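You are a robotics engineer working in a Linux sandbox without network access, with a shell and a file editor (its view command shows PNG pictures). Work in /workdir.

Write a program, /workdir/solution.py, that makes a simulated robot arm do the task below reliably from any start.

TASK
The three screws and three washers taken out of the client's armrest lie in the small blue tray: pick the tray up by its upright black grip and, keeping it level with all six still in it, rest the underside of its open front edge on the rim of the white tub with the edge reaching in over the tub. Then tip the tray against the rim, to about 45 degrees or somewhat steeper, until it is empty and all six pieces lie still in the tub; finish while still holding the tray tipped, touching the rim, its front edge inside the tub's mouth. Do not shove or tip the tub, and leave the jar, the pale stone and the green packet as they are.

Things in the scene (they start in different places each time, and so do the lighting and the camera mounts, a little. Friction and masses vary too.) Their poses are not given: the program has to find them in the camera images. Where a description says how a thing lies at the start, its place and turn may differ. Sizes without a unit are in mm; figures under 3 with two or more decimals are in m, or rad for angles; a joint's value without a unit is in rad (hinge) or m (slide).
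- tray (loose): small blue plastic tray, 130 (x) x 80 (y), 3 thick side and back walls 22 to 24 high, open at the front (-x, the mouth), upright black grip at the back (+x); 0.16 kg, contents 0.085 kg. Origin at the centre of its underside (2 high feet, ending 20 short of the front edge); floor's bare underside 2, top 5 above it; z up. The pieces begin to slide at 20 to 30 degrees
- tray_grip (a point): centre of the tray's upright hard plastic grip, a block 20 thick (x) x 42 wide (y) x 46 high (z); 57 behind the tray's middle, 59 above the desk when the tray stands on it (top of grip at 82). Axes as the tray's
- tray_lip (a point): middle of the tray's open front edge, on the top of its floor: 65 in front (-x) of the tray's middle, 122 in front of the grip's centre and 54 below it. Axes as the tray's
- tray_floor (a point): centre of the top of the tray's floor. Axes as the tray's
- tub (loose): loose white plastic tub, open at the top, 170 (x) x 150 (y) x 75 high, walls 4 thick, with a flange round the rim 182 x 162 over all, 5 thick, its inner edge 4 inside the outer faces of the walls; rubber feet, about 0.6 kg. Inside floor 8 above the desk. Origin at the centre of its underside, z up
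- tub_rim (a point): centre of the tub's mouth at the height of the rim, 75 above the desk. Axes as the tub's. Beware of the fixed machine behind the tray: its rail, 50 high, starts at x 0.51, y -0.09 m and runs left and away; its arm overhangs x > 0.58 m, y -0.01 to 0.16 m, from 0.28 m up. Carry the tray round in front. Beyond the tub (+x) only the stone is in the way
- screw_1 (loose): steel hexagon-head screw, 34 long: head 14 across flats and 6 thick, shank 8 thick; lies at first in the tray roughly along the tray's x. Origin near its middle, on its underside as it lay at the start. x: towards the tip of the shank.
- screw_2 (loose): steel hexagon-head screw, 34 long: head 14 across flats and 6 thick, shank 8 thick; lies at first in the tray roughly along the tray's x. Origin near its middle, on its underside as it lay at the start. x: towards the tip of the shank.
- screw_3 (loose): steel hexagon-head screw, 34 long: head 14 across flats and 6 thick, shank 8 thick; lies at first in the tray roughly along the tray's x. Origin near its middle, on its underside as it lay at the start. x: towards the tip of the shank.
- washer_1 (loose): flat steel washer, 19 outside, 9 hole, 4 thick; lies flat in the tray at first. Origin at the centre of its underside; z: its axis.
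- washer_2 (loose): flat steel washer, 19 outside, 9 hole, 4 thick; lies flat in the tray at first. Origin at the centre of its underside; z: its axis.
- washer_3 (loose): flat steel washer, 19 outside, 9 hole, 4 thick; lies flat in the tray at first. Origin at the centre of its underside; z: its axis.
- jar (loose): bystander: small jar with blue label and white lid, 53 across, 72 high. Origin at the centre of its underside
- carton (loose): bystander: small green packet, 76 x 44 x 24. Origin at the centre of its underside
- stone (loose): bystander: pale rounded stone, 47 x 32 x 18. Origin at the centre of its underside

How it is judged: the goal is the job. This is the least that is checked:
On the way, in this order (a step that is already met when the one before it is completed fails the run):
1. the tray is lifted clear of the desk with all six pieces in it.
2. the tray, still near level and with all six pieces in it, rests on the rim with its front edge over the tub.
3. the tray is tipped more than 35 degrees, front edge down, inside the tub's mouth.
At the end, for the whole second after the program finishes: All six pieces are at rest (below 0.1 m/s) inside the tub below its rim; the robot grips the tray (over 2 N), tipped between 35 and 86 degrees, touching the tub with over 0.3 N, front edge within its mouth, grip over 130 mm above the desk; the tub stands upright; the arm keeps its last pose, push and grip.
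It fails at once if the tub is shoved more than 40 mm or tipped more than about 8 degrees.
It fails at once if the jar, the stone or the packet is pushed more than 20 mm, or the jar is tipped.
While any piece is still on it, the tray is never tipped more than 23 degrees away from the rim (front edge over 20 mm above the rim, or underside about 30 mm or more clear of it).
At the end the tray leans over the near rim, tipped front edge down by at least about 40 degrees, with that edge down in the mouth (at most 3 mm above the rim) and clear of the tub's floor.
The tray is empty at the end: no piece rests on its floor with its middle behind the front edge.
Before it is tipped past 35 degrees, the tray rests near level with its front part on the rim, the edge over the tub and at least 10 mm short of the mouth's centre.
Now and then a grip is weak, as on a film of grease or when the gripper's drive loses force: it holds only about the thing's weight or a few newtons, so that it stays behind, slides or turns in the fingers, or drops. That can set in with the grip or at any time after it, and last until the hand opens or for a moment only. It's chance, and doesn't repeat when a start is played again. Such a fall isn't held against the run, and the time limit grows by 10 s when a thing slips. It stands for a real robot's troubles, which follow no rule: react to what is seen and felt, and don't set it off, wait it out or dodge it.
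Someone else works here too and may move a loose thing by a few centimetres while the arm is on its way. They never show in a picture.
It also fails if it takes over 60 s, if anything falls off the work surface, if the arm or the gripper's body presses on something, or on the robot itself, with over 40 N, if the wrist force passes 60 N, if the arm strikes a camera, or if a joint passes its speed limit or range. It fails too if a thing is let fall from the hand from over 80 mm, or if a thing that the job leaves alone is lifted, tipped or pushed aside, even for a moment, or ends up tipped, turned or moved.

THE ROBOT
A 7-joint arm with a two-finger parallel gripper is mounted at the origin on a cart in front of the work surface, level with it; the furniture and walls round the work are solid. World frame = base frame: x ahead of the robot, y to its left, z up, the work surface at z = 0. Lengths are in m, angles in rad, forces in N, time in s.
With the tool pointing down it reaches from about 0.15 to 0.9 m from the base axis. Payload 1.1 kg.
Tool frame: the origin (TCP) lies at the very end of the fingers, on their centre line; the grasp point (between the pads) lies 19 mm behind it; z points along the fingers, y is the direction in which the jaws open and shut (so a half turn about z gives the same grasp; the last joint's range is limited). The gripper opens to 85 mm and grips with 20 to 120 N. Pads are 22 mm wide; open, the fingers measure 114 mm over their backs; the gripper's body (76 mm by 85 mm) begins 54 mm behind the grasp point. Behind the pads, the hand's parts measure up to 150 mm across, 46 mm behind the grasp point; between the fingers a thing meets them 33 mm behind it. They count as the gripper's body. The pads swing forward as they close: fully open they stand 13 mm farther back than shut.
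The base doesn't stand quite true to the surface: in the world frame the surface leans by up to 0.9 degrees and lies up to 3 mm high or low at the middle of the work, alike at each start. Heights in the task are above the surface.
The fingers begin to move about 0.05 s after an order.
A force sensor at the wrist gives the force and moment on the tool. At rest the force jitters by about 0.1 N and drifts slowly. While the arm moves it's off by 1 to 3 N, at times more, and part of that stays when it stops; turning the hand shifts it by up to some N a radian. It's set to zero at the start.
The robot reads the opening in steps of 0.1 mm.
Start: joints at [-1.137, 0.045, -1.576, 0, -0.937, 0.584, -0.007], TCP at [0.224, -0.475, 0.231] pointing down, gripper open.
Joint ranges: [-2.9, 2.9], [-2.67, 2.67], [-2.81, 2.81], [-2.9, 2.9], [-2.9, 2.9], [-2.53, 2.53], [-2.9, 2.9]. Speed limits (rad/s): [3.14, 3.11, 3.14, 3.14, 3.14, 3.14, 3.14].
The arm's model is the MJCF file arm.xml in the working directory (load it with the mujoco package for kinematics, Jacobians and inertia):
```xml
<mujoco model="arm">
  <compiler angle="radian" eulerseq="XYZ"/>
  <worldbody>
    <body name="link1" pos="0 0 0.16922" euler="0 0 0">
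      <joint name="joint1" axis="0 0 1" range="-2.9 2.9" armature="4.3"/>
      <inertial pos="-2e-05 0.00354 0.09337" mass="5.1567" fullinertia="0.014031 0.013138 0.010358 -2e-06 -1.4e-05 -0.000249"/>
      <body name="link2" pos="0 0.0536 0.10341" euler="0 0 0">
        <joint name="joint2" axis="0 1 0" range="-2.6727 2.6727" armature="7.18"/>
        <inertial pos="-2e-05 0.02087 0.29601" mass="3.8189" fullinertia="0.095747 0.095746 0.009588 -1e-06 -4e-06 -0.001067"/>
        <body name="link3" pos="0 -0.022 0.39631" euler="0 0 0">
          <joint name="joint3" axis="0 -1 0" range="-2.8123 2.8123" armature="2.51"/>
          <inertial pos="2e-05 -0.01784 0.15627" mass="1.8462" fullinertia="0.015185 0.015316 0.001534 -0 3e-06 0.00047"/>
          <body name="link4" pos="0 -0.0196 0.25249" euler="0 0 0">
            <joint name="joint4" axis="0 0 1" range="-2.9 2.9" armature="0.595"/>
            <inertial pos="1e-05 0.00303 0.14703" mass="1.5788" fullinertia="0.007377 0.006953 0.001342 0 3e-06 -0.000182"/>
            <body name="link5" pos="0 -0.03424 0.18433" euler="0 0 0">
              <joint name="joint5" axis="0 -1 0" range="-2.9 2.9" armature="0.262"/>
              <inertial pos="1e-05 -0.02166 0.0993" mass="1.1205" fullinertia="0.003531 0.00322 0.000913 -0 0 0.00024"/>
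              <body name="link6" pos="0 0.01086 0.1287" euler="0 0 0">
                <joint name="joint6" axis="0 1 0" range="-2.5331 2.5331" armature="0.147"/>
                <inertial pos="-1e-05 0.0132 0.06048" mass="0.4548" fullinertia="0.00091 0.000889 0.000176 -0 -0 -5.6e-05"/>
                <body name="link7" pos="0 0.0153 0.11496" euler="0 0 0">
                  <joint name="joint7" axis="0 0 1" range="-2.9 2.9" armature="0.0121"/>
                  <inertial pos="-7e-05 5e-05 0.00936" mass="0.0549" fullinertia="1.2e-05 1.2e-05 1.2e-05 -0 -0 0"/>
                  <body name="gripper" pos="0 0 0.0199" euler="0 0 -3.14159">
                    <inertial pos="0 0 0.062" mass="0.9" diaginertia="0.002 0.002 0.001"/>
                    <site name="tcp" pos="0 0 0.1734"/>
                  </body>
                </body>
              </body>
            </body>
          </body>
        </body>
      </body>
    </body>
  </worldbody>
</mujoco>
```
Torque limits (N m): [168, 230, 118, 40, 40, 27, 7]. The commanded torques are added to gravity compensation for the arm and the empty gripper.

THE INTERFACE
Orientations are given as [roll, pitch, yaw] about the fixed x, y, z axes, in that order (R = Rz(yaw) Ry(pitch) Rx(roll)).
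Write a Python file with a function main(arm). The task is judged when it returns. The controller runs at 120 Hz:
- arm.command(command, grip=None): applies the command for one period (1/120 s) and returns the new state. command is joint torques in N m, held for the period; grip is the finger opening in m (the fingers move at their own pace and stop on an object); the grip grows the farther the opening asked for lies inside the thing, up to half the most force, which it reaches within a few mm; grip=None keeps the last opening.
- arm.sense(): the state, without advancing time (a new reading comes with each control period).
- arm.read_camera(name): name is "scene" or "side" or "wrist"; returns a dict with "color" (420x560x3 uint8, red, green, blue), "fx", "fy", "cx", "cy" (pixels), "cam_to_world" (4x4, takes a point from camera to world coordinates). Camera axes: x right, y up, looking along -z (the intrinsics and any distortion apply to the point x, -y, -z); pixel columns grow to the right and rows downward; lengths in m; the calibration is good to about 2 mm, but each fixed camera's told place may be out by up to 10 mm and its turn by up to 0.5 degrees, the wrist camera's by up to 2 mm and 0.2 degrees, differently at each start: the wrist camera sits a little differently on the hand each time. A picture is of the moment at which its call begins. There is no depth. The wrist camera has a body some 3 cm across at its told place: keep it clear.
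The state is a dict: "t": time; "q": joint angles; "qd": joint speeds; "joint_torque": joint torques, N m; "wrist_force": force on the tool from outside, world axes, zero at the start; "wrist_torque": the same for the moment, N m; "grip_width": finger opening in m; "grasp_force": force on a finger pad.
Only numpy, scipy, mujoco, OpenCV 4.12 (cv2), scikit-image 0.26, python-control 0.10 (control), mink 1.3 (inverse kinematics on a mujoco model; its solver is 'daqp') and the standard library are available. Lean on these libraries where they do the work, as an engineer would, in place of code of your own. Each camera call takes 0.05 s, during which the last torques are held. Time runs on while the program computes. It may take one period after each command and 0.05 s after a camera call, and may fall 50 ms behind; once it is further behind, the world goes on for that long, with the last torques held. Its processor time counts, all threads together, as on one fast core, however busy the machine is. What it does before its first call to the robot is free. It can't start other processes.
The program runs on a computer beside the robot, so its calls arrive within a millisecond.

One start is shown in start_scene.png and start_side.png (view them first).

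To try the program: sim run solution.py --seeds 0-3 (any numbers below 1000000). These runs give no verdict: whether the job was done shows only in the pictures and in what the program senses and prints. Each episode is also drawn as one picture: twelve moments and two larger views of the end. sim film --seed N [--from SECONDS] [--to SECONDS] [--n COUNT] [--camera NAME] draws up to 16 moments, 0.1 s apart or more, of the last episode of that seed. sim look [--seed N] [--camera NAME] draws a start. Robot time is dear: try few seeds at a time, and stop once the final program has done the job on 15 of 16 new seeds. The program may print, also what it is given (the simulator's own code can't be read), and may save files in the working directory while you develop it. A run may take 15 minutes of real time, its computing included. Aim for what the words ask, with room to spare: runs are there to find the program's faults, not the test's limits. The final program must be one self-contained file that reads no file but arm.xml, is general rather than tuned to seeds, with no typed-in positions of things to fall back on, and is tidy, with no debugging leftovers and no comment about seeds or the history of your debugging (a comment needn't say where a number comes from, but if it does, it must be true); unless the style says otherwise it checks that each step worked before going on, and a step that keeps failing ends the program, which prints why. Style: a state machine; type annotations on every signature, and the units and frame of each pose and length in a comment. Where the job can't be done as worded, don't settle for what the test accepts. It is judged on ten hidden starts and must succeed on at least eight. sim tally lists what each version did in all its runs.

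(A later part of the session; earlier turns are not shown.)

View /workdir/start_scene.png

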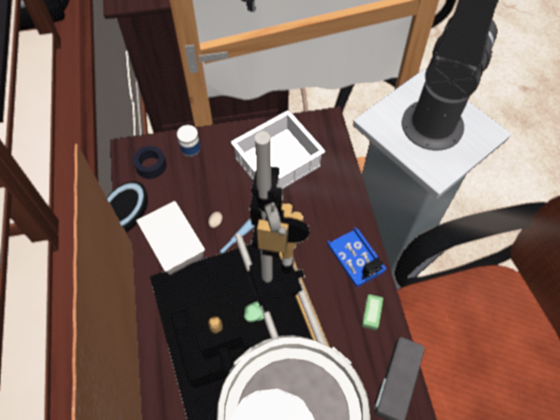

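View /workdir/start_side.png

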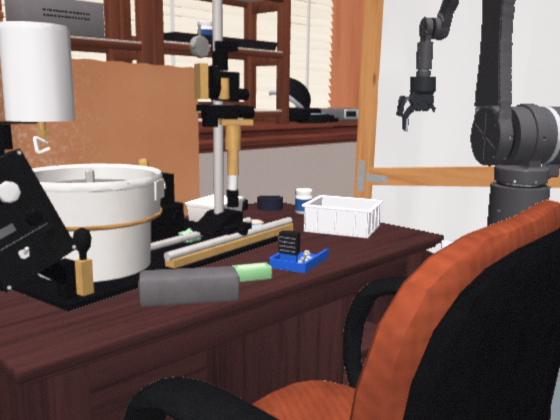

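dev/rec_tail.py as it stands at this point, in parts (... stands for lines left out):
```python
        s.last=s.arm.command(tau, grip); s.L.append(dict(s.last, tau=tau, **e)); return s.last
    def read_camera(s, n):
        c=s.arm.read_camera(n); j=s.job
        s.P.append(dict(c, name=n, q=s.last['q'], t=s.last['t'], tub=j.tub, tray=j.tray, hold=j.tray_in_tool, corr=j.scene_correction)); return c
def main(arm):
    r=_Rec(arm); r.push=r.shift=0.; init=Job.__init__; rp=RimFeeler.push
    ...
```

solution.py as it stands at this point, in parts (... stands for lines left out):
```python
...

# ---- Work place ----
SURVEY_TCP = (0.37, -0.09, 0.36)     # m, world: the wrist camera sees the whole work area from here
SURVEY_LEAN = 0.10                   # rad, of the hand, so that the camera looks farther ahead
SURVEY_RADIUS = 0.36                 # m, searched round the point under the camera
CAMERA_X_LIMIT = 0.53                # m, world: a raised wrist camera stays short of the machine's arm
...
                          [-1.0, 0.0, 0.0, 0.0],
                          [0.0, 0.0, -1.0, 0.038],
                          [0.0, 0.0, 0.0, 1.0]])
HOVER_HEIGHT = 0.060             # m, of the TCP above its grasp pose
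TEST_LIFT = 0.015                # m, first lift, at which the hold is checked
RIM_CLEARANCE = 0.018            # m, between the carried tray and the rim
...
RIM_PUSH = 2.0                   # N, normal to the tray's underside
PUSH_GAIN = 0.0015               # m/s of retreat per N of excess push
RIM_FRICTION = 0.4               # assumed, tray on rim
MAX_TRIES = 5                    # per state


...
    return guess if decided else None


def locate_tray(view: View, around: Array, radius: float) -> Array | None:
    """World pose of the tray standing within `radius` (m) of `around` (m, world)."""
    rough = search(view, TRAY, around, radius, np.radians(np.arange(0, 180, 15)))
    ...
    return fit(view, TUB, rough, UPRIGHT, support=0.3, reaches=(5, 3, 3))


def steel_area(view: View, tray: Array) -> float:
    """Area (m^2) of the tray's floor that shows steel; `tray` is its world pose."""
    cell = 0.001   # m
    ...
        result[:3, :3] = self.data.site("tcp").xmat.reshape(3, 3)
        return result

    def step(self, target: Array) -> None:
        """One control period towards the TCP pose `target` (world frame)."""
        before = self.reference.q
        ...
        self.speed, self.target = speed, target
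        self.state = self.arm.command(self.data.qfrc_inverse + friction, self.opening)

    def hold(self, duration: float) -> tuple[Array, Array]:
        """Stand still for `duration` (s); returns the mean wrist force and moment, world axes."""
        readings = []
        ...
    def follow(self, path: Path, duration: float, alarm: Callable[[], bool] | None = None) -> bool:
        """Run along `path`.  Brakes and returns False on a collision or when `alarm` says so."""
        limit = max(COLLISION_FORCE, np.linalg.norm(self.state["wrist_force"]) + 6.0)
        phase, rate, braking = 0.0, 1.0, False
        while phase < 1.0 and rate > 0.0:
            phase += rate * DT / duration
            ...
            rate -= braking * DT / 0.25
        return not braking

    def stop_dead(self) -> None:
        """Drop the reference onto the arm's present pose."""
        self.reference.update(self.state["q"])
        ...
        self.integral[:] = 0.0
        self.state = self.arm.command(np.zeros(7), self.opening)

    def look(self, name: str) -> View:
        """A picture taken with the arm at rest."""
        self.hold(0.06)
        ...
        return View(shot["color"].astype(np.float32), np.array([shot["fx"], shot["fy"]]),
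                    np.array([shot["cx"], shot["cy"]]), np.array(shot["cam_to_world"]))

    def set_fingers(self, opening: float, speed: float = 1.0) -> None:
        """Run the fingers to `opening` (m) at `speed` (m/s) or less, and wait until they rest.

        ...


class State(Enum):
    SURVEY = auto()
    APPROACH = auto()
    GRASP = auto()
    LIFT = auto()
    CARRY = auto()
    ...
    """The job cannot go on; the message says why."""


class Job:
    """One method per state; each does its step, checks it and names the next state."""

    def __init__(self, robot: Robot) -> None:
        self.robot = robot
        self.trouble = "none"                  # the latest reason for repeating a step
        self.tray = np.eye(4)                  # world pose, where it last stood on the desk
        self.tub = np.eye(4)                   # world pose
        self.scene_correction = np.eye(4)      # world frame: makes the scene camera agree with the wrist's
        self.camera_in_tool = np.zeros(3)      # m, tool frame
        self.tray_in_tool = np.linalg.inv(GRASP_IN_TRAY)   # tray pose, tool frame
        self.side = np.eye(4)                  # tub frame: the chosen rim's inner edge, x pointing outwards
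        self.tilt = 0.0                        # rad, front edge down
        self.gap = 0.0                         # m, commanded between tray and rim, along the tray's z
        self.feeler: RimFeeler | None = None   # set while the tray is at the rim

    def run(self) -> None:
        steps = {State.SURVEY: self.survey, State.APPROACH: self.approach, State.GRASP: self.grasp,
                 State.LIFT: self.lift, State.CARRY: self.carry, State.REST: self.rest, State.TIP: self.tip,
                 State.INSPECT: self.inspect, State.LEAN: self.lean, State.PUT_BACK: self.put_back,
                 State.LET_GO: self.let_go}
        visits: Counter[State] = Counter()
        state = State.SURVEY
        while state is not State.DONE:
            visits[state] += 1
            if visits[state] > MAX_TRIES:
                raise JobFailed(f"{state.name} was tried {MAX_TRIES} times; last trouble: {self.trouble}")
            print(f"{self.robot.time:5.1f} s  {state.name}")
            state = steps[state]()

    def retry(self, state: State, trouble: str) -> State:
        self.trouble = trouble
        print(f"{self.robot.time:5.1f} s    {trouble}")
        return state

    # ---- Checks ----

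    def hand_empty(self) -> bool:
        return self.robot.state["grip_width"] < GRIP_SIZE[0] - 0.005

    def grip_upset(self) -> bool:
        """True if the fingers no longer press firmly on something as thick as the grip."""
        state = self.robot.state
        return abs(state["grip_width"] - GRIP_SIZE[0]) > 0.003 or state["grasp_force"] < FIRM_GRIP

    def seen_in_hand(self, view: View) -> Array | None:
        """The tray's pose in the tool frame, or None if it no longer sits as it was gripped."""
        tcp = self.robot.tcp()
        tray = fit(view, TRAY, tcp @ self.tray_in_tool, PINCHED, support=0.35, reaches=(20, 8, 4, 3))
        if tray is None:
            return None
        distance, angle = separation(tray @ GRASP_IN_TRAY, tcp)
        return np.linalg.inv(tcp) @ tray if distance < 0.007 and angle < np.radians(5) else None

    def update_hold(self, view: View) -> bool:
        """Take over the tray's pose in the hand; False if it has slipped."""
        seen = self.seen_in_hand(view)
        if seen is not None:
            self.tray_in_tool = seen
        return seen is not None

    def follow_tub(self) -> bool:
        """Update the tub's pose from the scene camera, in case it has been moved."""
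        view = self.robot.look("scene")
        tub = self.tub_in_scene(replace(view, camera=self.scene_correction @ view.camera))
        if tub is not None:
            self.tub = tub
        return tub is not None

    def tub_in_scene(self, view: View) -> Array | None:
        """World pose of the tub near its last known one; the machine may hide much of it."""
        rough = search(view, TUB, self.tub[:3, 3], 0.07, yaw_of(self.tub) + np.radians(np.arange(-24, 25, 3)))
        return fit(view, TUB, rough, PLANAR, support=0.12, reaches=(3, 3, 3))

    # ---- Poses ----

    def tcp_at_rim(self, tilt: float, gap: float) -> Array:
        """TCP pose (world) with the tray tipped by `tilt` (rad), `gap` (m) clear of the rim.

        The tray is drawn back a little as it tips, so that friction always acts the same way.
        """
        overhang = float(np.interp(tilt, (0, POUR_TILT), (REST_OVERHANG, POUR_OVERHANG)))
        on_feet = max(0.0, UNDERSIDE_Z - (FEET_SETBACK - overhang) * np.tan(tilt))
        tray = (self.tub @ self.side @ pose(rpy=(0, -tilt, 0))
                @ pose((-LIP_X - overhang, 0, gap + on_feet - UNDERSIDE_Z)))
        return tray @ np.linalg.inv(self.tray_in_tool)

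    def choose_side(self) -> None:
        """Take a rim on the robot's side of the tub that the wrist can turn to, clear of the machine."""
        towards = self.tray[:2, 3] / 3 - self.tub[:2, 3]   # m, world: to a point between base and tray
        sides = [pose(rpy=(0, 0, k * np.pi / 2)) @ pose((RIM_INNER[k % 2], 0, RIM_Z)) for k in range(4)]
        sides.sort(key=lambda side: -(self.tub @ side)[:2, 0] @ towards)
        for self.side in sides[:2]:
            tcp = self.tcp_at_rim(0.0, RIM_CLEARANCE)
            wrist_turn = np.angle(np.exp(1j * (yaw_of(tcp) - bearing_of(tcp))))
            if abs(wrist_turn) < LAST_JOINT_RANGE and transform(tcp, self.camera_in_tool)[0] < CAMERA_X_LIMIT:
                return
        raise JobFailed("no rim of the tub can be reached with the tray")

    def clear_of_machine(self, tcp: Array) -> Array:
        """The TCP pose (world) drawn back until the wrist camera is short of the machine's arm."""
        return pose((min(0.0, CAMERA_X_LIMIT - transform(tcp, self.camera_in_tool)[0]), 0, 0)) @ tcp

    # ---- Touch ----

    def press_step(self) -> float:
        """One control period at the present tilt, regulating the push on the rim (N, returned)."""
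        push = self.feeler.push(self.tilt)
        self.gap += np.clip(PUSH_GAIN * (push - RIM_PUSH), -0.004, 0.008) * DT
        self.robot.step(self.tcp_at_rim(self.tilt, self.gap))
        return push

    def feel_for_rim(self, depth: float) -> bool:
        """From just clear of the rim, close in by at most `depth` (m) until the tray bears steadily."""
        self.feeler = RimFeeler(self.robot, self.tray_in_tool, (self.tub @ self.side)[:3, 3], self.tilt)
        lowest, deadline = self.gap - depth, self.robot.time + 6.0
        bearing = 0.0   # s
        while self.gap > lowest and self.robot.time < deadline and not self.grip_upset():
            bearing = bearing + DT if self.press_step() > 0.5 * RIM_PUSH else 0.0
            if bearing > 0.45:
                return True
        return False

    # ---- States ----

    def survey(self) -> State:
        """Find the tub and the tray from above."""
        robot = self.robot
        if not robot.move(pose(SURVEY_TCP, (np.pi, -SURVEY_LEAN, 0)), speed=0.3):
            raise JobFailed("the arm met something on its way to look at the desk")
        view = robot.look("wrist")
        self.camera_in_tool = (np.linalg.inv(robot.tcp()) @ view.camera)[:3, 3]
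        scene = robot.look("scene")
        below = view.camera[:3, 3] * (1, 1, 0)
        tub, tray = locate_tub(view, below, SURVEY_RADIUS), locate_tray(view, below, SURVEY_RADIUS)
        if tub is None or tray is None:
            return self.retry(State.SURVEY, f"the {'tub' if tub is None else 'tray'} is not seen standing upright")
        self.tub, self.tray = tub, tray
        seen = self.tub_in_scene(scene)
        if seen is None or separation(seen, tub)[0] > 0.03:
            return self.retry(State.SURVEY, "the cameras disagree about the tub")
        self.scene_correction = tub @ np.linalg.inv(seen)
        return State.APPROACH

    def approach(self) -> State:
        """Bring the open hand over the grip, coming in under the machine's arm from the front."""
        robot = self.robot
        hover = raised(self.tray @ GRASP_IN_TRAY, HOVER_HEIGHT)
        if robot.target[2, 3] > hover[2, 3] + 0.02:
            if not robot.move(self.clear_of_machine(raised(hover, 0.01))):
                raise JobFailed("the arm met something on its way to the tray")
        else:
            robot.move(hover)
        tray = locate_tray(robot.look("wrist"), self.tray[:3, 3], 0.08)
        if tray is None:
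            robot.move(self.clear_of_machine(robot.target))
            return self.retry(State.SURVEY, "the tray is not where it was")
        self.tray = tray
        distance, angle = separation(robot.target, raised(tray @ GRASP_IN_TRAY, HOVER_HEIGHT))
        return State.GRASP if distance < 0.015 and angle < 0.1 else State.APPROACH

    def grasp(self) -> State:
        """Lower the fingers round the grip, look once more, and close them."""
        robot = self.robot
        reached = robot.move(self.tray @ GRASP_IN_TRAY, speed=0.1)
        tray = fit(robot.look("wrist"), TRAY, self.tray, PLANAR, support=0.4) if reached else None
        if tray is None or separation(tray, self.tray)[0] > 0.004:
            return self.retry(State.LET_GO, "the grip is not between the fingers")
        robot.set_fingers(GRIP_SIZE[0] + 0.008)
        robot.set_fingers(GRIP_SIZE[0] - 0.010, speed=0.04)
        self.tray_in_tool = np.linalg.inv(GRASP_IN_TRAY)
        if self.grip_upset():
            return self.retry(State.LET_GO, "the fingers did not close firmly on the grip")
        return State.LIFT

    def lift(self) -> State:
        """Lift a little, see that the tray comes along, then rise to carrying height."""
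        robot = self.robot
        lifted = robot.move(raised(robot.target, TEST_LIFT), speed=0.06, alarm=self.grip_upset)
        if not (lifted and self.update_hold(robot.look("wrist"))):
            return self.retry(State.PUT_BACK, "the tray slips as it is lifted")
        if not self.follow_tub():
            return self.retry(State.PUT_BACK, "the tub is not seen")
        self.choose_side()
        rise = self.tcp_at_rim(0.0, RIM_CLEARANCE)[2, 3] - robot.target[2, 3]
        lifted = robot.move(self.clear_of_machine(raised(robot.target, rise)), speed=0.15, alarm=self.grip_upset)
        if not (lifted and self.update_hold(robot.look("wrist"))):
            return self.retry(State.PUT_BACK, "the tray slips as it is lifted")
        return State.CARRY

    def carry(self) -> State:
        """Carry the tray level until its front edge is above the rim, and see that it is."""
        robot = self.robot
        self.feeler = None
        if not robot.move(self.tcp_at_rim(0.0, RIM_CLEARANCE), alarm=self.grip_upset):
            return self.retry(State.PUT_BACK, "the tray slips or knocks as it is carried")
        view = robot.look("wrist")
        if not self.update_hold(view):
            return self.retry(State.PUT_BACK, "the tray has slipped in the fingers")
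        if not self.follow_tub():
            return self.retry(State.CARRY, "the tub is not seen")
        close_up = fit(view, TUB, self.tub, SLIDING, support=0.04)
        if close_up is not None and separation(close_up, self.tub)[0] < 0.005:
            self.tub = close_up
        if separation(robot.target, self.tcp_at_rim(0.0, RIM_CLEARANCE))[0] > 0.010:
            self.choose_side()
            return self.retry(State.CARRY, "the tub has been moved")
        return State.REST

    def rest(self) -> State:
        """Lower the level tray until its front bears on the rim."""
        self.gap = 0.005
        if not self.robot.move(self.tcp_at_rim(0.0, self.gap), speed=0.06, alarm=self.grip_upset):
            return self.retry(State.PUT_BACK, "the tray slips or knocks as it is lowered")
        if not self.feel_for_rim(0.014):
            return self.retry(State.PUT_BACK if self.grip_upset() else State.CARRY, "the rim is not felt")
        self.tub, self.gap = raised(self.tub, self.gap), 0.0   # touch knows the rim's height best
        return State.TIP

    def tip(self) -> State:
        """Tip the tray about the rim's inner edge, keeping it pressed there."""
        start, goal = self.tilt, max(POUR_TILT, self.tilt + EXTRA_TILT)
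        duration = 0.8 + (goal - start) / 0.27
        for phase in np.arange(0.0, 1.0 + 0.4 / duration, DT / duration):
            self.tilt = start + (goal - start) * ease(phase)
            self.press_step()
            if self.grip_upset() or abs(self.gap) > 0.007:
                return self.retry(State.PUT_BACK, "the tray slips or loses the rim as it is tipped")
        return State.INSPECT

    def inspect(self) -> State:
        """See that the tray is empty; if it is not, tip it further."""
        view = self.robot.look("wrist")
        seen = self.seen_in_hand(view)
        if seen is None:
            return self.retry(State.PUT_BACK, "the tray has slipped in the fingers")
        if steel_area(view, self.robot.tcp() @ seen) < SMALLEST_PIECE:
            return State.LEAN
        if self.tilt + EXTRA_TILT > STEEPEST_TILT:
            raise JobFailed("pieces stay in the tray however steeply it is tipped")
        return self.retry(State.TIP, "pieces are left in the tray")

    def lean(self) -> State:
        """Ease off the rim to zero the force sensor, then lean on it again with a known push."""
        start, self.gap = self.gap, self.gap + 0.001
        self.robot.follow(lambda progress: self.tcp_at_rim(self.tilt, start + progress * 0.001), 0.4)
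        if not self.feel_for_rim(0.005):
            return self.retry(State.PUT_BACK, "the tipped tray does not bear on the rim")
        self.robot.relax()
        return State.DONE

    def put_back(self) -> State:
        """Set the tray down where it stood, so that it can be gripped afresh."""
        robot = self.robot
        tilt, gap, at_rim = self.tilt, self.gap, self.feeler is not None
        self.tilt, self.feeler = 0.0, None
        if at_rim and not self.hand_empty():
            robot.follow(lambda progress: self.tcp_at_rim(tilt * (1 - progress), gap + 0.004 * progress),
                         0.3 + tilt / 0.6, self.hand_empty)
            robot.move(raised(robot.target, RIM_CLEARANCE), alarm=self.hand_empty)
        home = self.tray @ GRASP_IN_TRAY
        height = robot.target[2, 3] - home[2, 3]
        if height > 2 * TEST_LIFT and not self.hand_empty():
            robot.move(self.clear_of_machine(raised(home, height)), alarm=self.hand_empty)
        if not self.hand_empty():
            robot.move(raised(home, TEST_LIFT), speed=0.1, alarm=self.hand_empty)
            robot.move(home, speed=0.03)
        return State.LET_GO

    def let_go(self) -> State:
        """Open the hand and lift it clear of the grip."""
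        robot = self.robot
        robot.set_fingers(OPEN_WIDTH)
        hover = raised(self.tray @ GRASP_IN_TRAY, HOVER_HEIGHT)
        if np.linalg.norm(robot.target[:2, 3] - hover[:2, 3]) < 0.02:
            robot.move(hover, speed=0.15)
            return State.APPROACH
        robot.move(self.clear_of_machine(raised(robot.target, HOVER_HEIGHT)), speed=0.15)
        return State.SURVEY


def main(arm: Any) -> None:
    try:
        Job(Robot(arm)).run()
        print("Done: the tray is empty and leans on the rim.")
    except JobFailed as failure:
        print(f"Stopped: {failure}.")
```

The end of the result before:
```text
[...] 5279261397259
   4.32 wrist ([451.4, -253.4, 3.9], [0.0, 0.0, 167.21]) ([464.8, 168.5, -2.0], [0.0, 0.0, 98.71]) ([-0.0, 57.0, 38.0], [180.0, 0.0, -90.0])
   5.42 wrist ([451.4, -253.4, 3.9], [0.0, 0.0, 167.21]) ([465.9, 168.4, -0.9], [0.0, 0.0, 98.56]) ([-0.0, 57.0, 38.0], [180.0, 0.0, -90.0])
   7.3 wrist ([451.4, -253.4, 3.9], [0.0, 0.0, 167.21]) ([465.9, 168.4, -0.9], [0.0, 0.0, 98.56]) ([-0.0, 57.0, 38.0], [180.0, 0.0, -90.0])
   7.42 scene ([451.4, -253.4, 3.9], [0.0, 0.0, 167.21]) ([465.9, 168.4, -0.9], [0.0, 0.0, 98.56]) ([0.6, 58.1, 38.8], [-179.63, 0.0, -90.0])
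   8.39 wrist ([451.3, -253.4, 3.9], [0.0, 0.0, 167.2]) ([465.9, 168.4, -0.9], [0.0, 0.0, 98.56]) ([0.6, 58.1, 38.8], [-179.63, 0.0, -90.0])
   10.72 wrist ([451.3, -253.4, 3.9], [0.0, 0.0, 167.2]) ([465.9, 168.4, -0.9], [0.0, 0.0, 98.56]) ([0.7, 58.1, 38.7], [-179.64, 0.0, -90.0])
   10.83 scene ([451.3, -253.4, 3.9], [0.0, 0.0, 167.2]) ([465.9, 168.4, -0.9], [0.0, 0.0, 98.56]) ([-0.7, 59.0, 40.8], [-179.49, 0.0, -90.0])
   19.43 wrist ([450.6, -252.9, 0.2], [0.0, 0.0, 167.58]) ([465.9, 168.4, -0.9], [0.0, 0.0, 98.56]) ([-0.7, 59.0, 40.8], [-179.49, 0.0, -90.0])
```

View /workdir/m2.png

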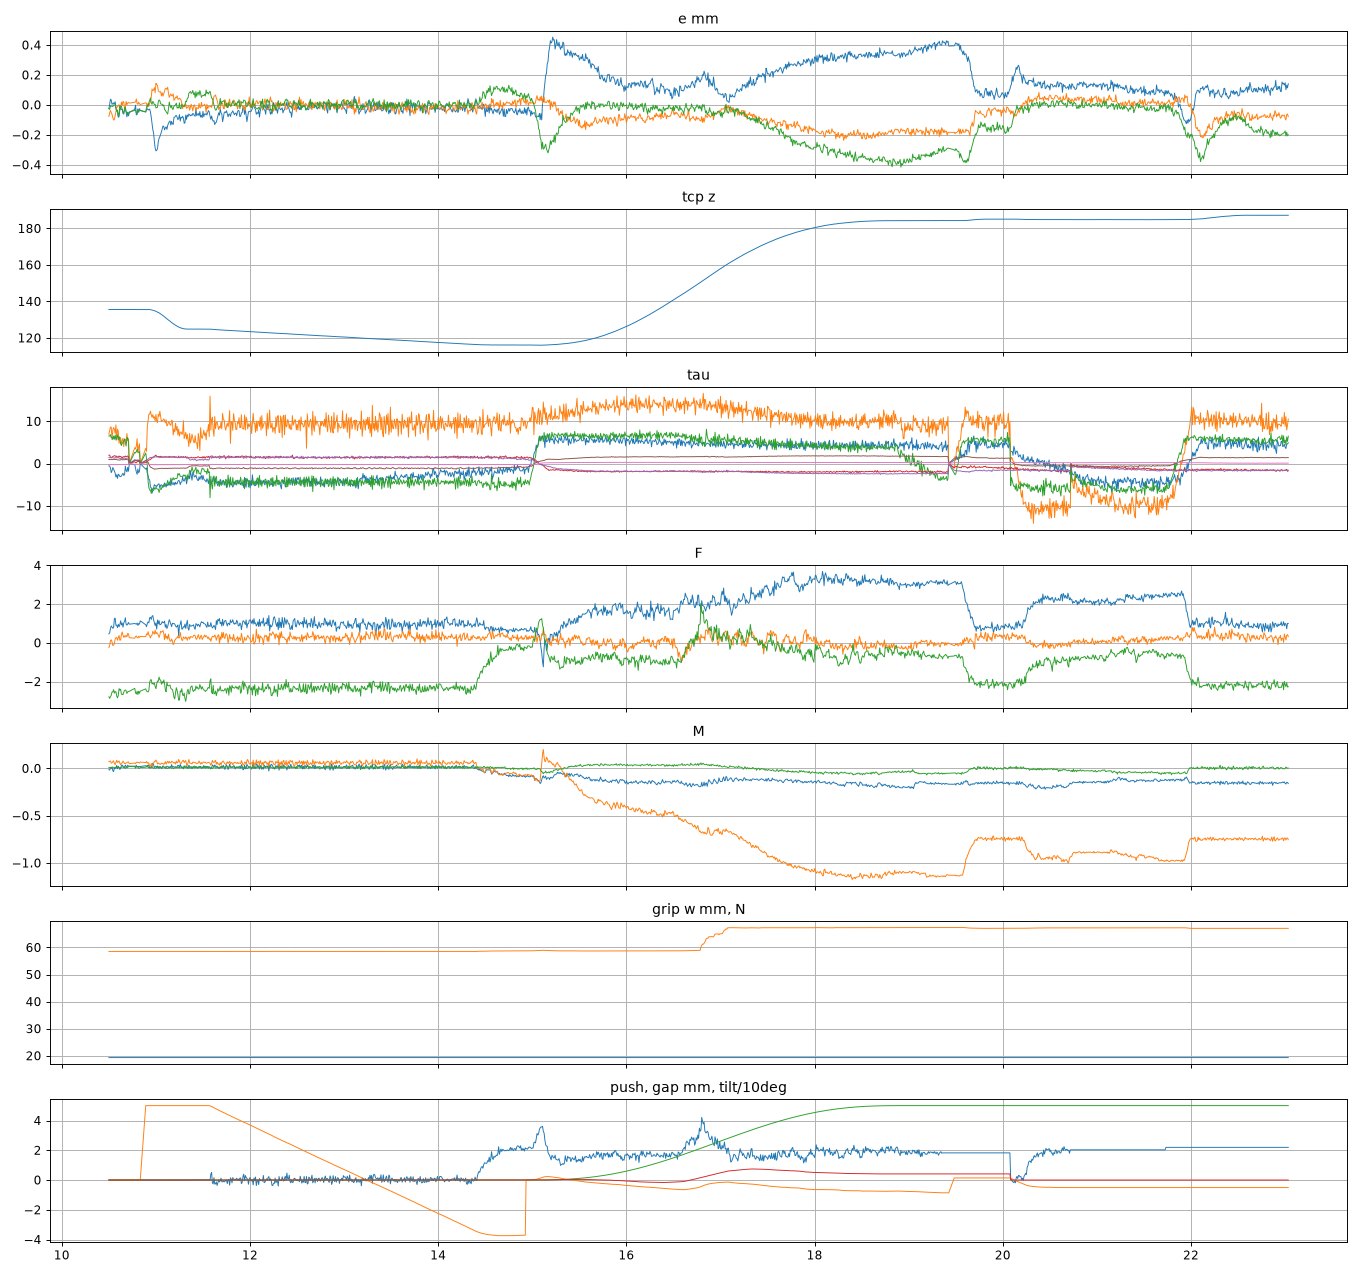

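```bash
cd /workdir; python - <<'E'
s=open('solution.py').read()
def rep(a,b):
    global s
    assert s.count(a)==1,(s.count(a),a); s=s.replace(a,b)
def between(a,b,new):
    global s
    i=s.index(a); j=s.index(b,i); s=s[:i]+new+s[j:]
rep("SURVEY_LEAN = 0.10 ","SURVEY_LEAN = 0.16 ")
rep("HOVER_HEIGHT = 0.060 ","TUB_VIEW_HEIGHT = 0.36           # m, of the wrist camera above the rim\nHOVER_HEIGHT = 0.060 ")
rep("MAX_TRIES = 5 ","WATCH_PERIOD = 0.3               # s, between pictures of the tray while it is carried\nSLIP = 0.004                     # m, of the tray in the fingers, that calls for a new grip\nMAX_TRIES = 5 ")
between("def locate_tray(","def steel_area(",'''def rough_tray(view: View, around: Array, radius: float) -> Array:
    """Likeliest world pose of the tray standing within `radius` (m) of `around` (m, world)."""
    first = search(view, TRAY, around, radius, np.radians(np.arange(0, 180, 15)))
    turns = np.radians(np.arange(-15, 16, 5))
    return search(view, TRAY, first[:3, 3], 0.03, yaw_of(first) + np.concatenate([turns, turns + np.pi]))


def rough_tub(view: View, around: Array, radius: float) -> Array:
    """Likeliest world pose of the tub standing within `radius` (m) of `around` (m, world)."""
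    first = search(view, TUB, around, radius, np.radians(np.arange(0, 180, 6)))
    turns = np.radians(np.arange(-6, 7, 2))
    return search(view, TUB, first[:3, 3], 0.03, yaw_of(first) + np.concatenate([turns, turns + np.pi / 2]))


''')
between("    def step(self, target","    def hold(self",'''    def advance(self, target: Array) -> None:
        """Move the reference joints on by one period, to the TCP pose `target` (world frame)."""
        before = self.reference.q
        self.tool_task.set_target(mink.SE3.from_matrix(target))
        for _ in range(2):
            self.posture_task.set_target_from_configuration(self.reference)
            self.reference.integrate_inplace(
                mink.solve_ik(self.reference, [self.tool_task, self.posture_task], DT, "daqp",
                              limits=self.limits), DT)
        self.speed, self.target = (self.reference.q - before) / DT, target

    def step(self, target: Array) -> None:
        """One control period towards the TCP pose `target` (world frame)."""
        error, earlier_speed = self.reference.q - self.state["q"], self.speed
        self.advance(target)
        self.integral = np.clip(self.integral + error * DT, -2e-4, 2e-4)
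        self.data.qpos[:] = self.state["q"]
        self.data.qvel[:] = self.speed
        self.data.qacc[:] = ((self.speed - earlier_speed) / DT + SERVO_RATE ** 2 * (error + 5.0 * self.integral)
                             + 1.5 * SERVO_RATE * ((self.speed + earlier_speed) / 2 - self.state["qd"]))
        mujoco.mj_inverse(self.model, self.data)
        friction = (0.85 * DRY_FRICTION * np.tanh((self.speed + 10.0 * error) / 0.004)
                    + VISCOUS_FRICTION * self.speed)
        self.state = self.arm.command(self.data.qfrc_inverse + friction, self.opening)

''')
between("        phase, rate, braking = 0.0","    def stop_dead",'''        phase, rate, braking, missed = 0.0, 1.0, False, 0
        while phase < 1.0 and rate > 0.0:
            for _ in range(missed):   # periods that went by while `alarm` took a picture
                phase += rate * DT / duration
                self.advance(path(ease(phase)))
            phase += rate * DT / duration
            self.step(path(ease(phase)))
            if np.linalg.norm(self.state["wrist_force"]) > limit:
                self.stop_dead()
                return False
            stamp = self.time
            braking = braking or (alarm is not None and alarm())
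            missed = round((self.time - stamp) / DT)
            rate -= braking * DT / 0.25
        return not braking

''')
between("    def look(self, name","    def set_fingers",'''    def glance(self, name: str) -> View:
        """A picture taken at once, whatever the arm is doing."""
        shot = self.arm.read_camera(name)
        self.state = self.arm.sense()
        return View(shot["color"].astype(np.float32), np.array([shot["fx"], shot["fy"]]),
                    np.array([shot["cx"], shot["cy"]]), np.array(shot["cam_to_world"]))

    def look(self, name: str) -> View:
        """A picture taken with the arm at rest."""
        self.hold(0.06)
        self.relax()
        return self.glance(name)

''')
rep("    SURVEY = auto()\n","    SURVEY = auto()\n    MEASURE_TUB = auto()\n")
between("class Job:","def main(",'''class Job:
    """One method per state; each does its step, checks it and names the next state."""

    def __init__(self, robot: Robot) -> None:
        self.robot = robot
        self.trouble = "none"                  # the latest reason for repeating a step
        self.tray = np.eye(4)                  # world pose, where it last stood on the desk
        self.tub = np.eye(4)                   # world pose
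        self.tub_known = False
        self.scene_camera: Array | None = None   # world pose, corrected to agree with the wrist camera
        self.camera_in_tool = np.eye(4)        # wrist camera's pose, tool frame
        self.tray_in_tool = np.linalg.inv(GRASP_IN_TRAY)   # tray's pose, tool frame
        self.next_watch = 0.0                  # s, when the carried tray is next looked at
        self.side = np.eye(4)                  # tub frame: the chosen rim's inner edge, x pointing outwards
        self.tilt = 0.0                        # rad, front edge down
        self.gap = 0.0                         # m, commanded between tray and rim, along the tray's z
        self.feeler: RimFeeler | None = None   # set while the tray is at the rim
        self.push = 0.0                        # N, on the rim

    def run(self) -> None:
        steps = {State.SURVEY: self.survey, State.MEASURE_TUB: self.measure_tub, State.APPROACH: self.approach,
                 State.GRASP: self.grasp, State.LIFT: self.lift, State.CARRY: self.carry, State.REST: self.rest,
                 State.TIP: self.tip, State.INSPECT: self.inspect, State.LEAN: self.lean,
                 State.PUT_BACK: self.put_back, State.LET_GO: self.let_go}
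        visits: Counter[State] = Counter()
        state = State.SURVEY
        while state is not State.DONE:
            visits[state] += 1
            if visits[state] > MAX_TRIES:
                raise JobFailed(f"{state.name} was tried {MAX_TRIES} times; last trouble: {self.trouble}")
            print(f"{self.robot.time:5.1f} s  {state.name}")
            state = steps[state]()

    def retry(self, state: State, trouble: str) -> State:
        self.trouble = trouble
        print(f"{self.robot.time:5.1f} s    {trouble}")
        return state

    # ---- Checks ----

    def hand_empty(self) -> bool:
        return self.robot.state["grip_width"] < GRIP_SIZE[0] - 0.005

    def grip_lost(self) -> bool:
        """True if the pads no longer lie flat on the grip."""
        return abs(self.robot.state["grip_width"] - GRIP_SIZE[0]) > 0.003

    def grip_weak(self) -> bool:
        return self.grip_lost() or self.robot.state["grasp_force"] < FIRM_GRIP

    def seen_in_hand(self, view: View) -> Array | None:
        """The tray's pose in the tool frame, or None if it is not square between the pads."""
        tcp = view.camera @ np.linalg.inv(self.camera_in_tool)
        tray = fit(view, TRAY, tcp @ self.tray_in_tool, PINCHED, support=0.35, reaches=(20, 8, 4, 3))
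        return None if tray is None else np.linalg.inv(tcp) @ tray

    def slipped(self, seen: Array | None, allowed: float = SLIP) -> bool:
        """True if `seen` (tray pose, tool frame) puts the front edge over `allowed` (m) out of place."""
        if seen is None:
            return True
        corners = np.array([[LIP_X, -SIDE_Y, FLOOR_Z], [LIP_X, SIDE_Y, FLOOR_Z]])
        shifts = transform(seen, corners) - transform(self.tray_in_tool, corners)
        return bool(np.linalg.norm(shifts, axis=1).max() > allowed)

    def carry_alarm(self) -> bool:
        """True if the grip feels weak, or if a picture, now and then, shows the tray slipping."""
        if self.grip_weak():
            return True
        if self.robot.time < self.next_watch:
            return False
        self.next_watch = self.robot.time + WATCH_PERIOD
        return self.slipped(self.seen_in_hand(self.robot.glance("wrist")))

    def carry_to(self, goal: Array, speed: float) -> bool:
        """Carry the tray to the TCP pose `goal` (world).  After a scare, goes on only if all is well."""
        for _ in range(3):
            self.next_watch = self.robot.time + WATCH_PERIOD / 2
            if self.robot.move(goal, speed, self.carry_alarm):
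                return True
            if self.grip_weak() or self.slipped(self.seen_in_hand(self.robot.look("wrist"))):
                break
        return False

    def tub_in_scene(self, view: View) -> Array | None:
        """World pose of the tub near its last known one; the machine may hide much of it."""
        rough = search(view, TUB, self.tub[:3, 3], 0.07, yaw_of(self.tub) + np.radians(np.arange(-24, 25, 3)))
        return fit(view, TUB, rough, PLANAR, support=0.12, reaches=(3, 3, 3))

    def find_tub_again(self, close_up: View) -> Array | None:
        """World pose of the tub now, from the scene camera and a wrist picture taken at its rim."""
        afar = None
        if self.scene_camera is not None:
            afar = self.tub_in_scene(replace(self.robot.look("scene"), camera=self.scene_camera))
        guess = self.tub if afar is None else afar
        near = fit(close_up, TUB, guess, SLIDING, support=0.04)
        return near if near is not None and separation(near, guess)[0] < 0.005 else afar

    # ---- Poses ----

    def tcp_at_rim(self, tilt: float, gap: float) -> Array:
        """TCP pose (world) with the tray tipped by `tilt` (rad), `gap` (m) clear of the rim.

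        The tray is drawn back a little as it tips, so that friction always acts the same way.
        """
        overhang = float(np.interp(tilt, (0, POUR_TILT), (REST_OVERHANG, POUR_OVERHANG)))
        on_feet = max(0.0, UNDERSIDE_Z - (FEET_SETBACK - overhang) * np.tan(tilt))
        tray = (self.tub @ self.side @ pose(rpy=(0, -tilt, 0))
                @ pose((-LIP_X - overhang, 0, gap + on_feet - UNDERSIDE_Z)))
        return tray @ np.linalg.inv(self.tray_in_tool)

    def choose_side(self) -> None:
        """Take a rim on the robot's side of the tub that the wrist can turn to, clear of the machine."""
        towards = self.tray[:2, 3] / 3 - self.tub[:2, 3]   # m, world: to a point between base and tray
        sides = [pose(rpy=(0, 0, k * np.pi / 2)) @ pose((RIM_INNER[k % 2], 0, RIM_Z)) for k in range(4)]
        sides.sort(key=lambda side: -(self.tub @ side)[:2, 0] @ towards)
        for self.side in sides[:2]:
            if self.side_reachable():
                return
        raise JobFailed("no rim of the tub can be reached with the tray")

    def side_reachable(self) -> bool:
        tcp = self.tcp_at_rim(0.0, RIM_CLEARANCE)
        wrist_turn = np.angle(np.exp(1j * (yaw_of(tcp) - bearing_of(tcp))))
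        return abs(wrist_turn) < LAST_JOINT_RANGE and (tcp @ self.camera_in_tool)[0, 3] < CAMERA_X_LIMIT

    def clear_of_machine(self, tcp: Array) -> Array:
        """The TCP pose (world) drawn back until the wrist camera is short of the machine's arm."""
        return pose((min(0.0, CAMERA_X_LIMIT - (tcp @ self.camera_in_tool)[0, 3]), 0, 0)) @ tcp

    # ---- Touch ----

    def pressed(self, tilt: float) -> Array:
        """TCP pose (world) for the next period at `tilt` (rad), regulating the push on the rim."""
        self.tilt, self.push = tilt, self.feeler.push(tilt)
        self.gap += np.clip(PUSH_GAIN * (self.push - RIM_PUSH), -0.004, 0.008) * DT
        return self.tcp_at_rim(tilt, self.gap)

    def feel_for_rim(self, depth: float) -> bool:
        """From just clear of the rim, close in by at most `depth` (m) until the tray bears steadily."""
        self.feeler = RimFeeler(self.robot, self.tray_in_tool, (self.tub @ self.side)[:3, 3], self.tilt)
        lowest, deadline = self.gap - depth, self.robot.time + 6.0
        bearing = 0.0   # s
        while self.gap > lowest and self.robot.time < deadline and not self.grip_lost():
            self.robot.step(self.pressed(self.tilt))
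            bearing = bearing + DT if self.push > 0.5 * RIM_PUSH else 0.0
            if bearing > 0.45:
                return True
        return False

    # ---- States ----

    def survey(self) -> State:
        """Find the tub and the tray roughly, from high above."""
        robot = self.robot
        if not robot.move(pose(SURVEY_TCP, (np.pi, -SURVEY_LEAN, 0)), speed=0.3):
            raise JobFailed("the arm met something on its way to look at the desk")
        view = robot.look("wrist")
        self.camera_in_tool = np.linalg.inv(robot.tcp()) @ view.camera
        below = view.camera[:3, 3] * (1, 1, 0)
        self.tub, self.tray = rough_tub(view, below, SURVEY_RADIUS), rough_tray(view, below, SURVEY_RADIUS)
        return State.MEASURE_TUB

    def measure_tub(self) -> State:
        """Measure the tub from straight above, and set the scene camera right by it."""
        robot = self.robot
        above = pose(self.tub[:3, 3] + (0, 0, RIM_Z + TUB_VIEW_HEIGHT), (np.pi, -0.05, 0))
        if not robot.move(self.clear_of_machine(above @ pose(-self.camera_in_tool[:3, 3]))):
            raise JobFailed("the arm met something on its way to look at the tub")
        view, scene = robot.look("wrist"), robot.look("scene")
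        tub = fit(view, TUB, rough_tub(view, self.tub[:3, 3], 0.08), UPRIGHT, support=0.42, reaches=(5, 3, 3))
        if tub is None:
            return self.retry(State.SURVEY, "the tub is not seen standing upright")
        self.tub, self.tub_known, self.scene_camera = tub, True, None
        seen = self.tub_in_scene(scene)
        if seen is not None and separation(seen, tub)[0] < 0.03:
            self.scene_camera = tub @ np.linalg.inv(seen) @ scene.camera
        return State.APPROACH

    def approach(self) -> State:
        """Bring the open hand over the grip, coming in under the machine's arm from the front."""
        robot = self.robot
        hover = raised(self.tray @ GRASP_IN_TRAY, HOVER_HEIGHT)
        from_above = robot.target[2, 3] > hover[2, 3] + 0.02
        if not robot.move(self.clear_of_machine(hover) if from_above else hover):
            raise JobFailed("the arm met something on its way to the tray")
        view = robot.look("wrist")
        tray = fit(view, TRAY, rough_tray(view, self.tray[:3, 3], 0.08), UPRIGHT, support=0.5)
        if tray is None:
            robot.move(self.clear_of_machine(robot.target))
            return self.retry(State.SURVEY, "the tray is not seen standing upright")
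        self.tray = tray
        distance, angle = separation(robot.target, raised(tray @ GRASP_IN_TRAY, HOVER_HEIGHT))
        return State.GRASP if distance < 0.015 and angle < 0.1 else State.APPROACH

    def grasp(self) -> State:
        """Lower the fingers round the grip, look once more, and close them."""
        robot = self.robot
        reached = robot.move(self.tray @ GRASP_IN_TRAY, speed=0.1)
        tray = fit(robot.look("wrist"), TRAY, self.tray, PLANAR, support=0.4) if reached else None
        if tray is None or separation(tray, self.tray)[0] > 0.004:
            return self.retry(State.LET_GO, "the grip is not between the fingers")
        robot.set_fingers(GRIP_SIZE[0] + 0.008)
        robot.set_fingers(GRIP_SIZE[0] - 0.010, speed=0.04)
        self.tray_in_tool = np.linalg.inv(GRASP_IN_TRAY)
        seen = self.seen_in_hand(robot.look("wrist"))
        if self.grip_weak() or self.slipped(seen, 2 * SLIP):
            return self.retry(State.LET_GO, "the fingers did not close firmly on the grip")
        self.tray_in_tool = seen
        return State.LIFT

    def lift(self) -> State:
        """Lift a little, see that the tray comes along, then rise to carrying height."""
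        robot = self.robot
        self.choose_side()
        if (not self.carry_to(raised(robot.target, TEST_LIFT), speed=0.06)
                or self.slipped(self.seen_in_hand(robot.look("wrist")))):
            return self.retry(State.PUT_BACK, "the tray does not come with the hand")
        rise = self.tcp_at_rim(0.0, RIM_CLEARANCE)[2, 3] - robot.target[2, 3]
        if not self.carry_to(self.clear_of_machine(raised(robot.target, rise)), speed=0.15):
            return self.retry(State.PUT_BACK, "the grip gives as the tray is raised")
        return State.CARRY

    def carry(self) -> State:
        """Carry the tray level until its front edge is above the rim, and see that it is."""
        robot = self.robot
        if not self.carry_to(self.tcp_at_rim(0.0, RIM_CLEARANCE), speed=0.25):
            return self.retry(State.PUT_BACK, "the grip gives as the tray is carried")
        view = robot.look("wrist")
        if self.slipped(self.seen_in_hand(view)):
            return self.retry(State.PUT_BACK, "the tray has slipped in the fingers")
        tub = self.find_tub_again(view)
        if tub is None:
            self.tub_known = False
            return self.retry(State.PUT_BACK, "the tub is not where it was")
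        self.tub = tub
        if separation(robot.target, self.tcp_at_rim(0.0, RIM_CLEARANCE))[0] > 0.010:
            if not self.side_reachable():
                self.choose_side()
            return self.retry(State.CARRY, "the tub has been moved")
        return State.REST

    def rest(self) -> State:
        """Lower the level tray until its front bears on the rim, and see that all is still in place."""
        robot = self.robot
        self.gap = 0.005
        if not (robot.move(self.tcp_at_rim(0.0, self.gap), 0.06, self.grip_lost) and self.feel_for_rim(0.012)):
            self.tub_known = False
            return self.retry(State.PUT_BACK, "the tray does not come to rest on the rim")
        view = robot.look("wrist")
        if self.slipped(self.seen_in_hand(view)):
            return self.retry(State.PUT_BACK, "the tray has slipped in the fingers")
        tub = self.find_tub_again(view)
        if tub is not None and separation(tub, self.tub)[0] > 0.006:
            self.feeler = None
            robot.move(raised(robot.target, RIM_CLEARANCE))
            return self.retry(State.CARRY, "the tub has been moved")
        if self.scene_camera is not None:
            self.scene_camera = raised(self.scene_camera, self.gap)
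        self.tub, self.gap = raised(self.tub, self.gap), 0.0   # touch knows the rim's height best
        return State.TIP

    def tip(self) -> State:
        """Tip the tray about the rim's inner edge, keeping it pressed there.

        A grip that is weak but holds is no reason to stop: the rim now bears the tray.
        """
        start, goal = self.tilt, max(POUR_TILT, self.tilt + EXTRA_TILT)
        if not self.robot.follow(lambda progress: self.pressed(start + progress * (goal - start)),
                                 0.8 + (goal - start) / 0.27, lambda: self.grip_lost() or abs(self.gap) > 0.007):
            self.tub_known = False
            return self.retry(State.PUT_BACK, "the tray slips or loses the rim as it is tipped")
        self.robot.hold(0.3)
        return State.INSPECT

    def inspect(self) -> State:
        """See that the tray is empty; if it is not, tip it further."""
        view = self.robot.look("wrist")
        seen = self.seen_in_hand(view)
        if self.slipped(seen, 2 * SLIP):
            return self.retry(State.PUT_BACK, "the tray has slipped in the fingers")
        if steel_area(view, self.robot.tcp() @ seen) < SMALLEST_PIECE:
            return State.LEAN
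        if self.tilt + EXTRA_TILT > STEEPEST_TILT:
            raise JobFailed("pieces stay in the tray however steeply it is tipped")
        return self.retry(State.TIP, "pieces are left in the tray")

    def lean(self) -> State:
        """Ease off the rim to zero the force sensor, then lean on it again with a known push."""
        self.gap += 0.001
        if not (self.robot.move(self.tcp_at_rim(self.tilt, self.gap)) and self.feel_for_rim(0.005)):
            return self.retry(State.PUT_BACK, "the tipped tray does not bear on the rim")
        self.robot.relax()
        return State.DONE

    def put_back(self) -> State:
        """Set the tray down where it stood, so that it can be gripped afresh."""
        robot = self.robot
        if self.feeler is not None and not self.hand_empty():
            edge = self.tub @ self.side
            from_edge = np.linalg.inv(edge) @ robot.target   # TCP pose, frame of the rim's inner edge
            robot.follow(lambda u: raised(edge @ pose(rpy=(0, u * self.tilt, 0)) @ from_edge, 0.006 * u),
                         0.3 + self.tilt / 0.6, self.hand_empty)
            robot.move(raised(robot.target, RIM_CLEARANCE), alarm=self.hand_empty)
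        self.tilt, self.feeler = 0.0, None
        home = self.tray @ GRASP_IN_TRAY
        height = robot.target[2, 3] - home[2, 3]
        if separation(robot.target, raised(home, height))[0] > 0.03 and not self.hand_empty():
            robot.move(self.clear_of_machine(raised(home, height)), alarm=self.hand_empty)
        if height > 2 * TEST_LIFT and not self.hand_empty():
            robot.move(raised(home, 2 * TEST_LIFT), 0.15, self.hand_empty)
        if not self.hand_empty():
            robot.move(home, speed=0.03)
        return State.LET_GO

    def let_go(self) -> State:
        """Open the hand and lift it clear of the grip."""
        robot = self.robot
        robot.set_fingers(OPEN_WIDTH)
        hover = raised(self.tray @ GRASP_IN_TRAY, HOVER_HEIGHT)
        if self.tub_known and np.linalg.norm(robot.target[:2, 3] - hover[:2, 3]) < 0.02:
            robot.move(hover, speed=0.15)
            return State.APPROACH
        robot.move(self.clear_of_machine(raised(robot.target, HOVER_HEIGHT)), speed=0.15)
        return State.SURVEY


''')
open('solution.py','w').write(s)
t=open('dev/rec_tail.py').read().replace("corr=j.scene_correction","corr=j.scene_camera,side=j.side")
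open('dev/rec_tail.py','w').write(t)
E
cat solution.py dev/rec_tail.py > dev/rec.py; sim run dev/rec.py --seeds 5,11,21,23 | tee dev/out2.txt
```

```text
seed 5: ran (25.38 s, 0.23 s of it while the program computed)
  peaks (forces smoothed over 0.04 s; joint_speed as a share of its limit): {'wrist_N': 13.8, 'joint_speed': 0.66}
  printed:
      0.0 s  SURVEY
      2.0 s  MEASURE_TUB
      3.6 s  APPROACH
      6.3 s  GRASP
      8.7 s  LIFT
     10.2 s  CARRY
     12.8 s  REST
     16.0 s  TIP
     20.4 s  INSPECT
     20.5 s  LEAN
    Done: the tray is empty and leans on the rim.
    liftoff dF(tray) [ 0.23 -0.08  1.93] dM [-0.04   0.143  0.004] push 2.02 free -0.15 gap -0.3
    log dev/logs/5562345030836.pkl
seed 11: ran (24.53 s, 0.26 s of it while the program computed)
  peaks (forces smoothed over 0.04 s; joint_speed as a share of its limit): {'wrist_N': 14.4, 'joint_speed': 0.66}
  printed:
      0.0 s  SURVEY
      2.0 s  MEASURE_TUB
      3.7 s  APPROACH
      6.4 s  GRASP
      8.8 s  LIFT
     10.3 s  CARRY
     12.7 s  REST
     15.2 s  TIP
     19.5 s  INSPECT
     19.6 s  LEAN
    Done: the tray is empty and leans on the rim.
    liftoff dF(tray) [0.31 0.17 1.98] dM [-0.027  0.175 -0.002] push 2.01 free 0.04 gap -0.63
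    log dev/logs/5561908133953.pkl
seed 21: ran (28.93 s, 0.24 s of it while the program computed)
  peaks (forces smoothed over 0.04 s; joint_speed as a share of its limit): {'wrist_N': 13.81, 'joint_speed': 0.64}
  printed:
      0.0 s  SURVEY
      2.0 s  MEASURE_TUB
      3.5 s  APPROACH
      5.6 s  APPROACH
      6.1 s  GRASP
      8.5 s    the fingers did not close firmly on the grip
      8.5 s  LET_GO
      9.8 s  APPROACH
     10.3 s  GRASP
     12.6 s  LIFT
     14.1 s  CARRY
     16.4 s  REST
     19.6 s  TIP
     23.9 s  INSPECT
     24.0 s  LEAN
    Done: the tray is empty and leans on the rim.
    liftoff dF(tray) [ 0.2  -0.09  1.88] dM [-0.034  0.163  0.   ] push 2.07 free 0.16 gap 0.11
    log dev/logs/5566777988636.pkl
seed 23: ran (24.57 s, 0.28 s of it while the program computed)
  peaks (forces smoothed over 0.04 s; joint_speed as a share of its limit): {'wrist_N': 15.11, 'joint_speed': 0.67}
  printed:
      0.0 s  SURVEY
      2.0 s  MEASURE_TUB
      3.4 s  APPROACH
      5.8 s  GRASP
      8.2 s  LIFT
      9.7 s  CARRY
     12.4 s  REST
     15.2 s  TIP
     19.6 s  INSPECT
     19.7 s  LEAN
    Done: the tray is empty and leans on the rim.
    liftoff dF(tray) [ 0.32 -0.24  2.17] dM [-0.08   0.175  0.042] push 2.3 free -0.14 gap 1.04
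    log dev/logs/5561764729561.pkl
seed 5 drawn, picture: /workdir/pics/film_13_5.png
seed 11 drawn, picture: /workdir/pics/film_13_11.png
seed 21 drawn, picture: /workdir/pics/film_13_21.png
seed 23 drawn, picture: /workdir/pics/film_13_23.png
4 run
```

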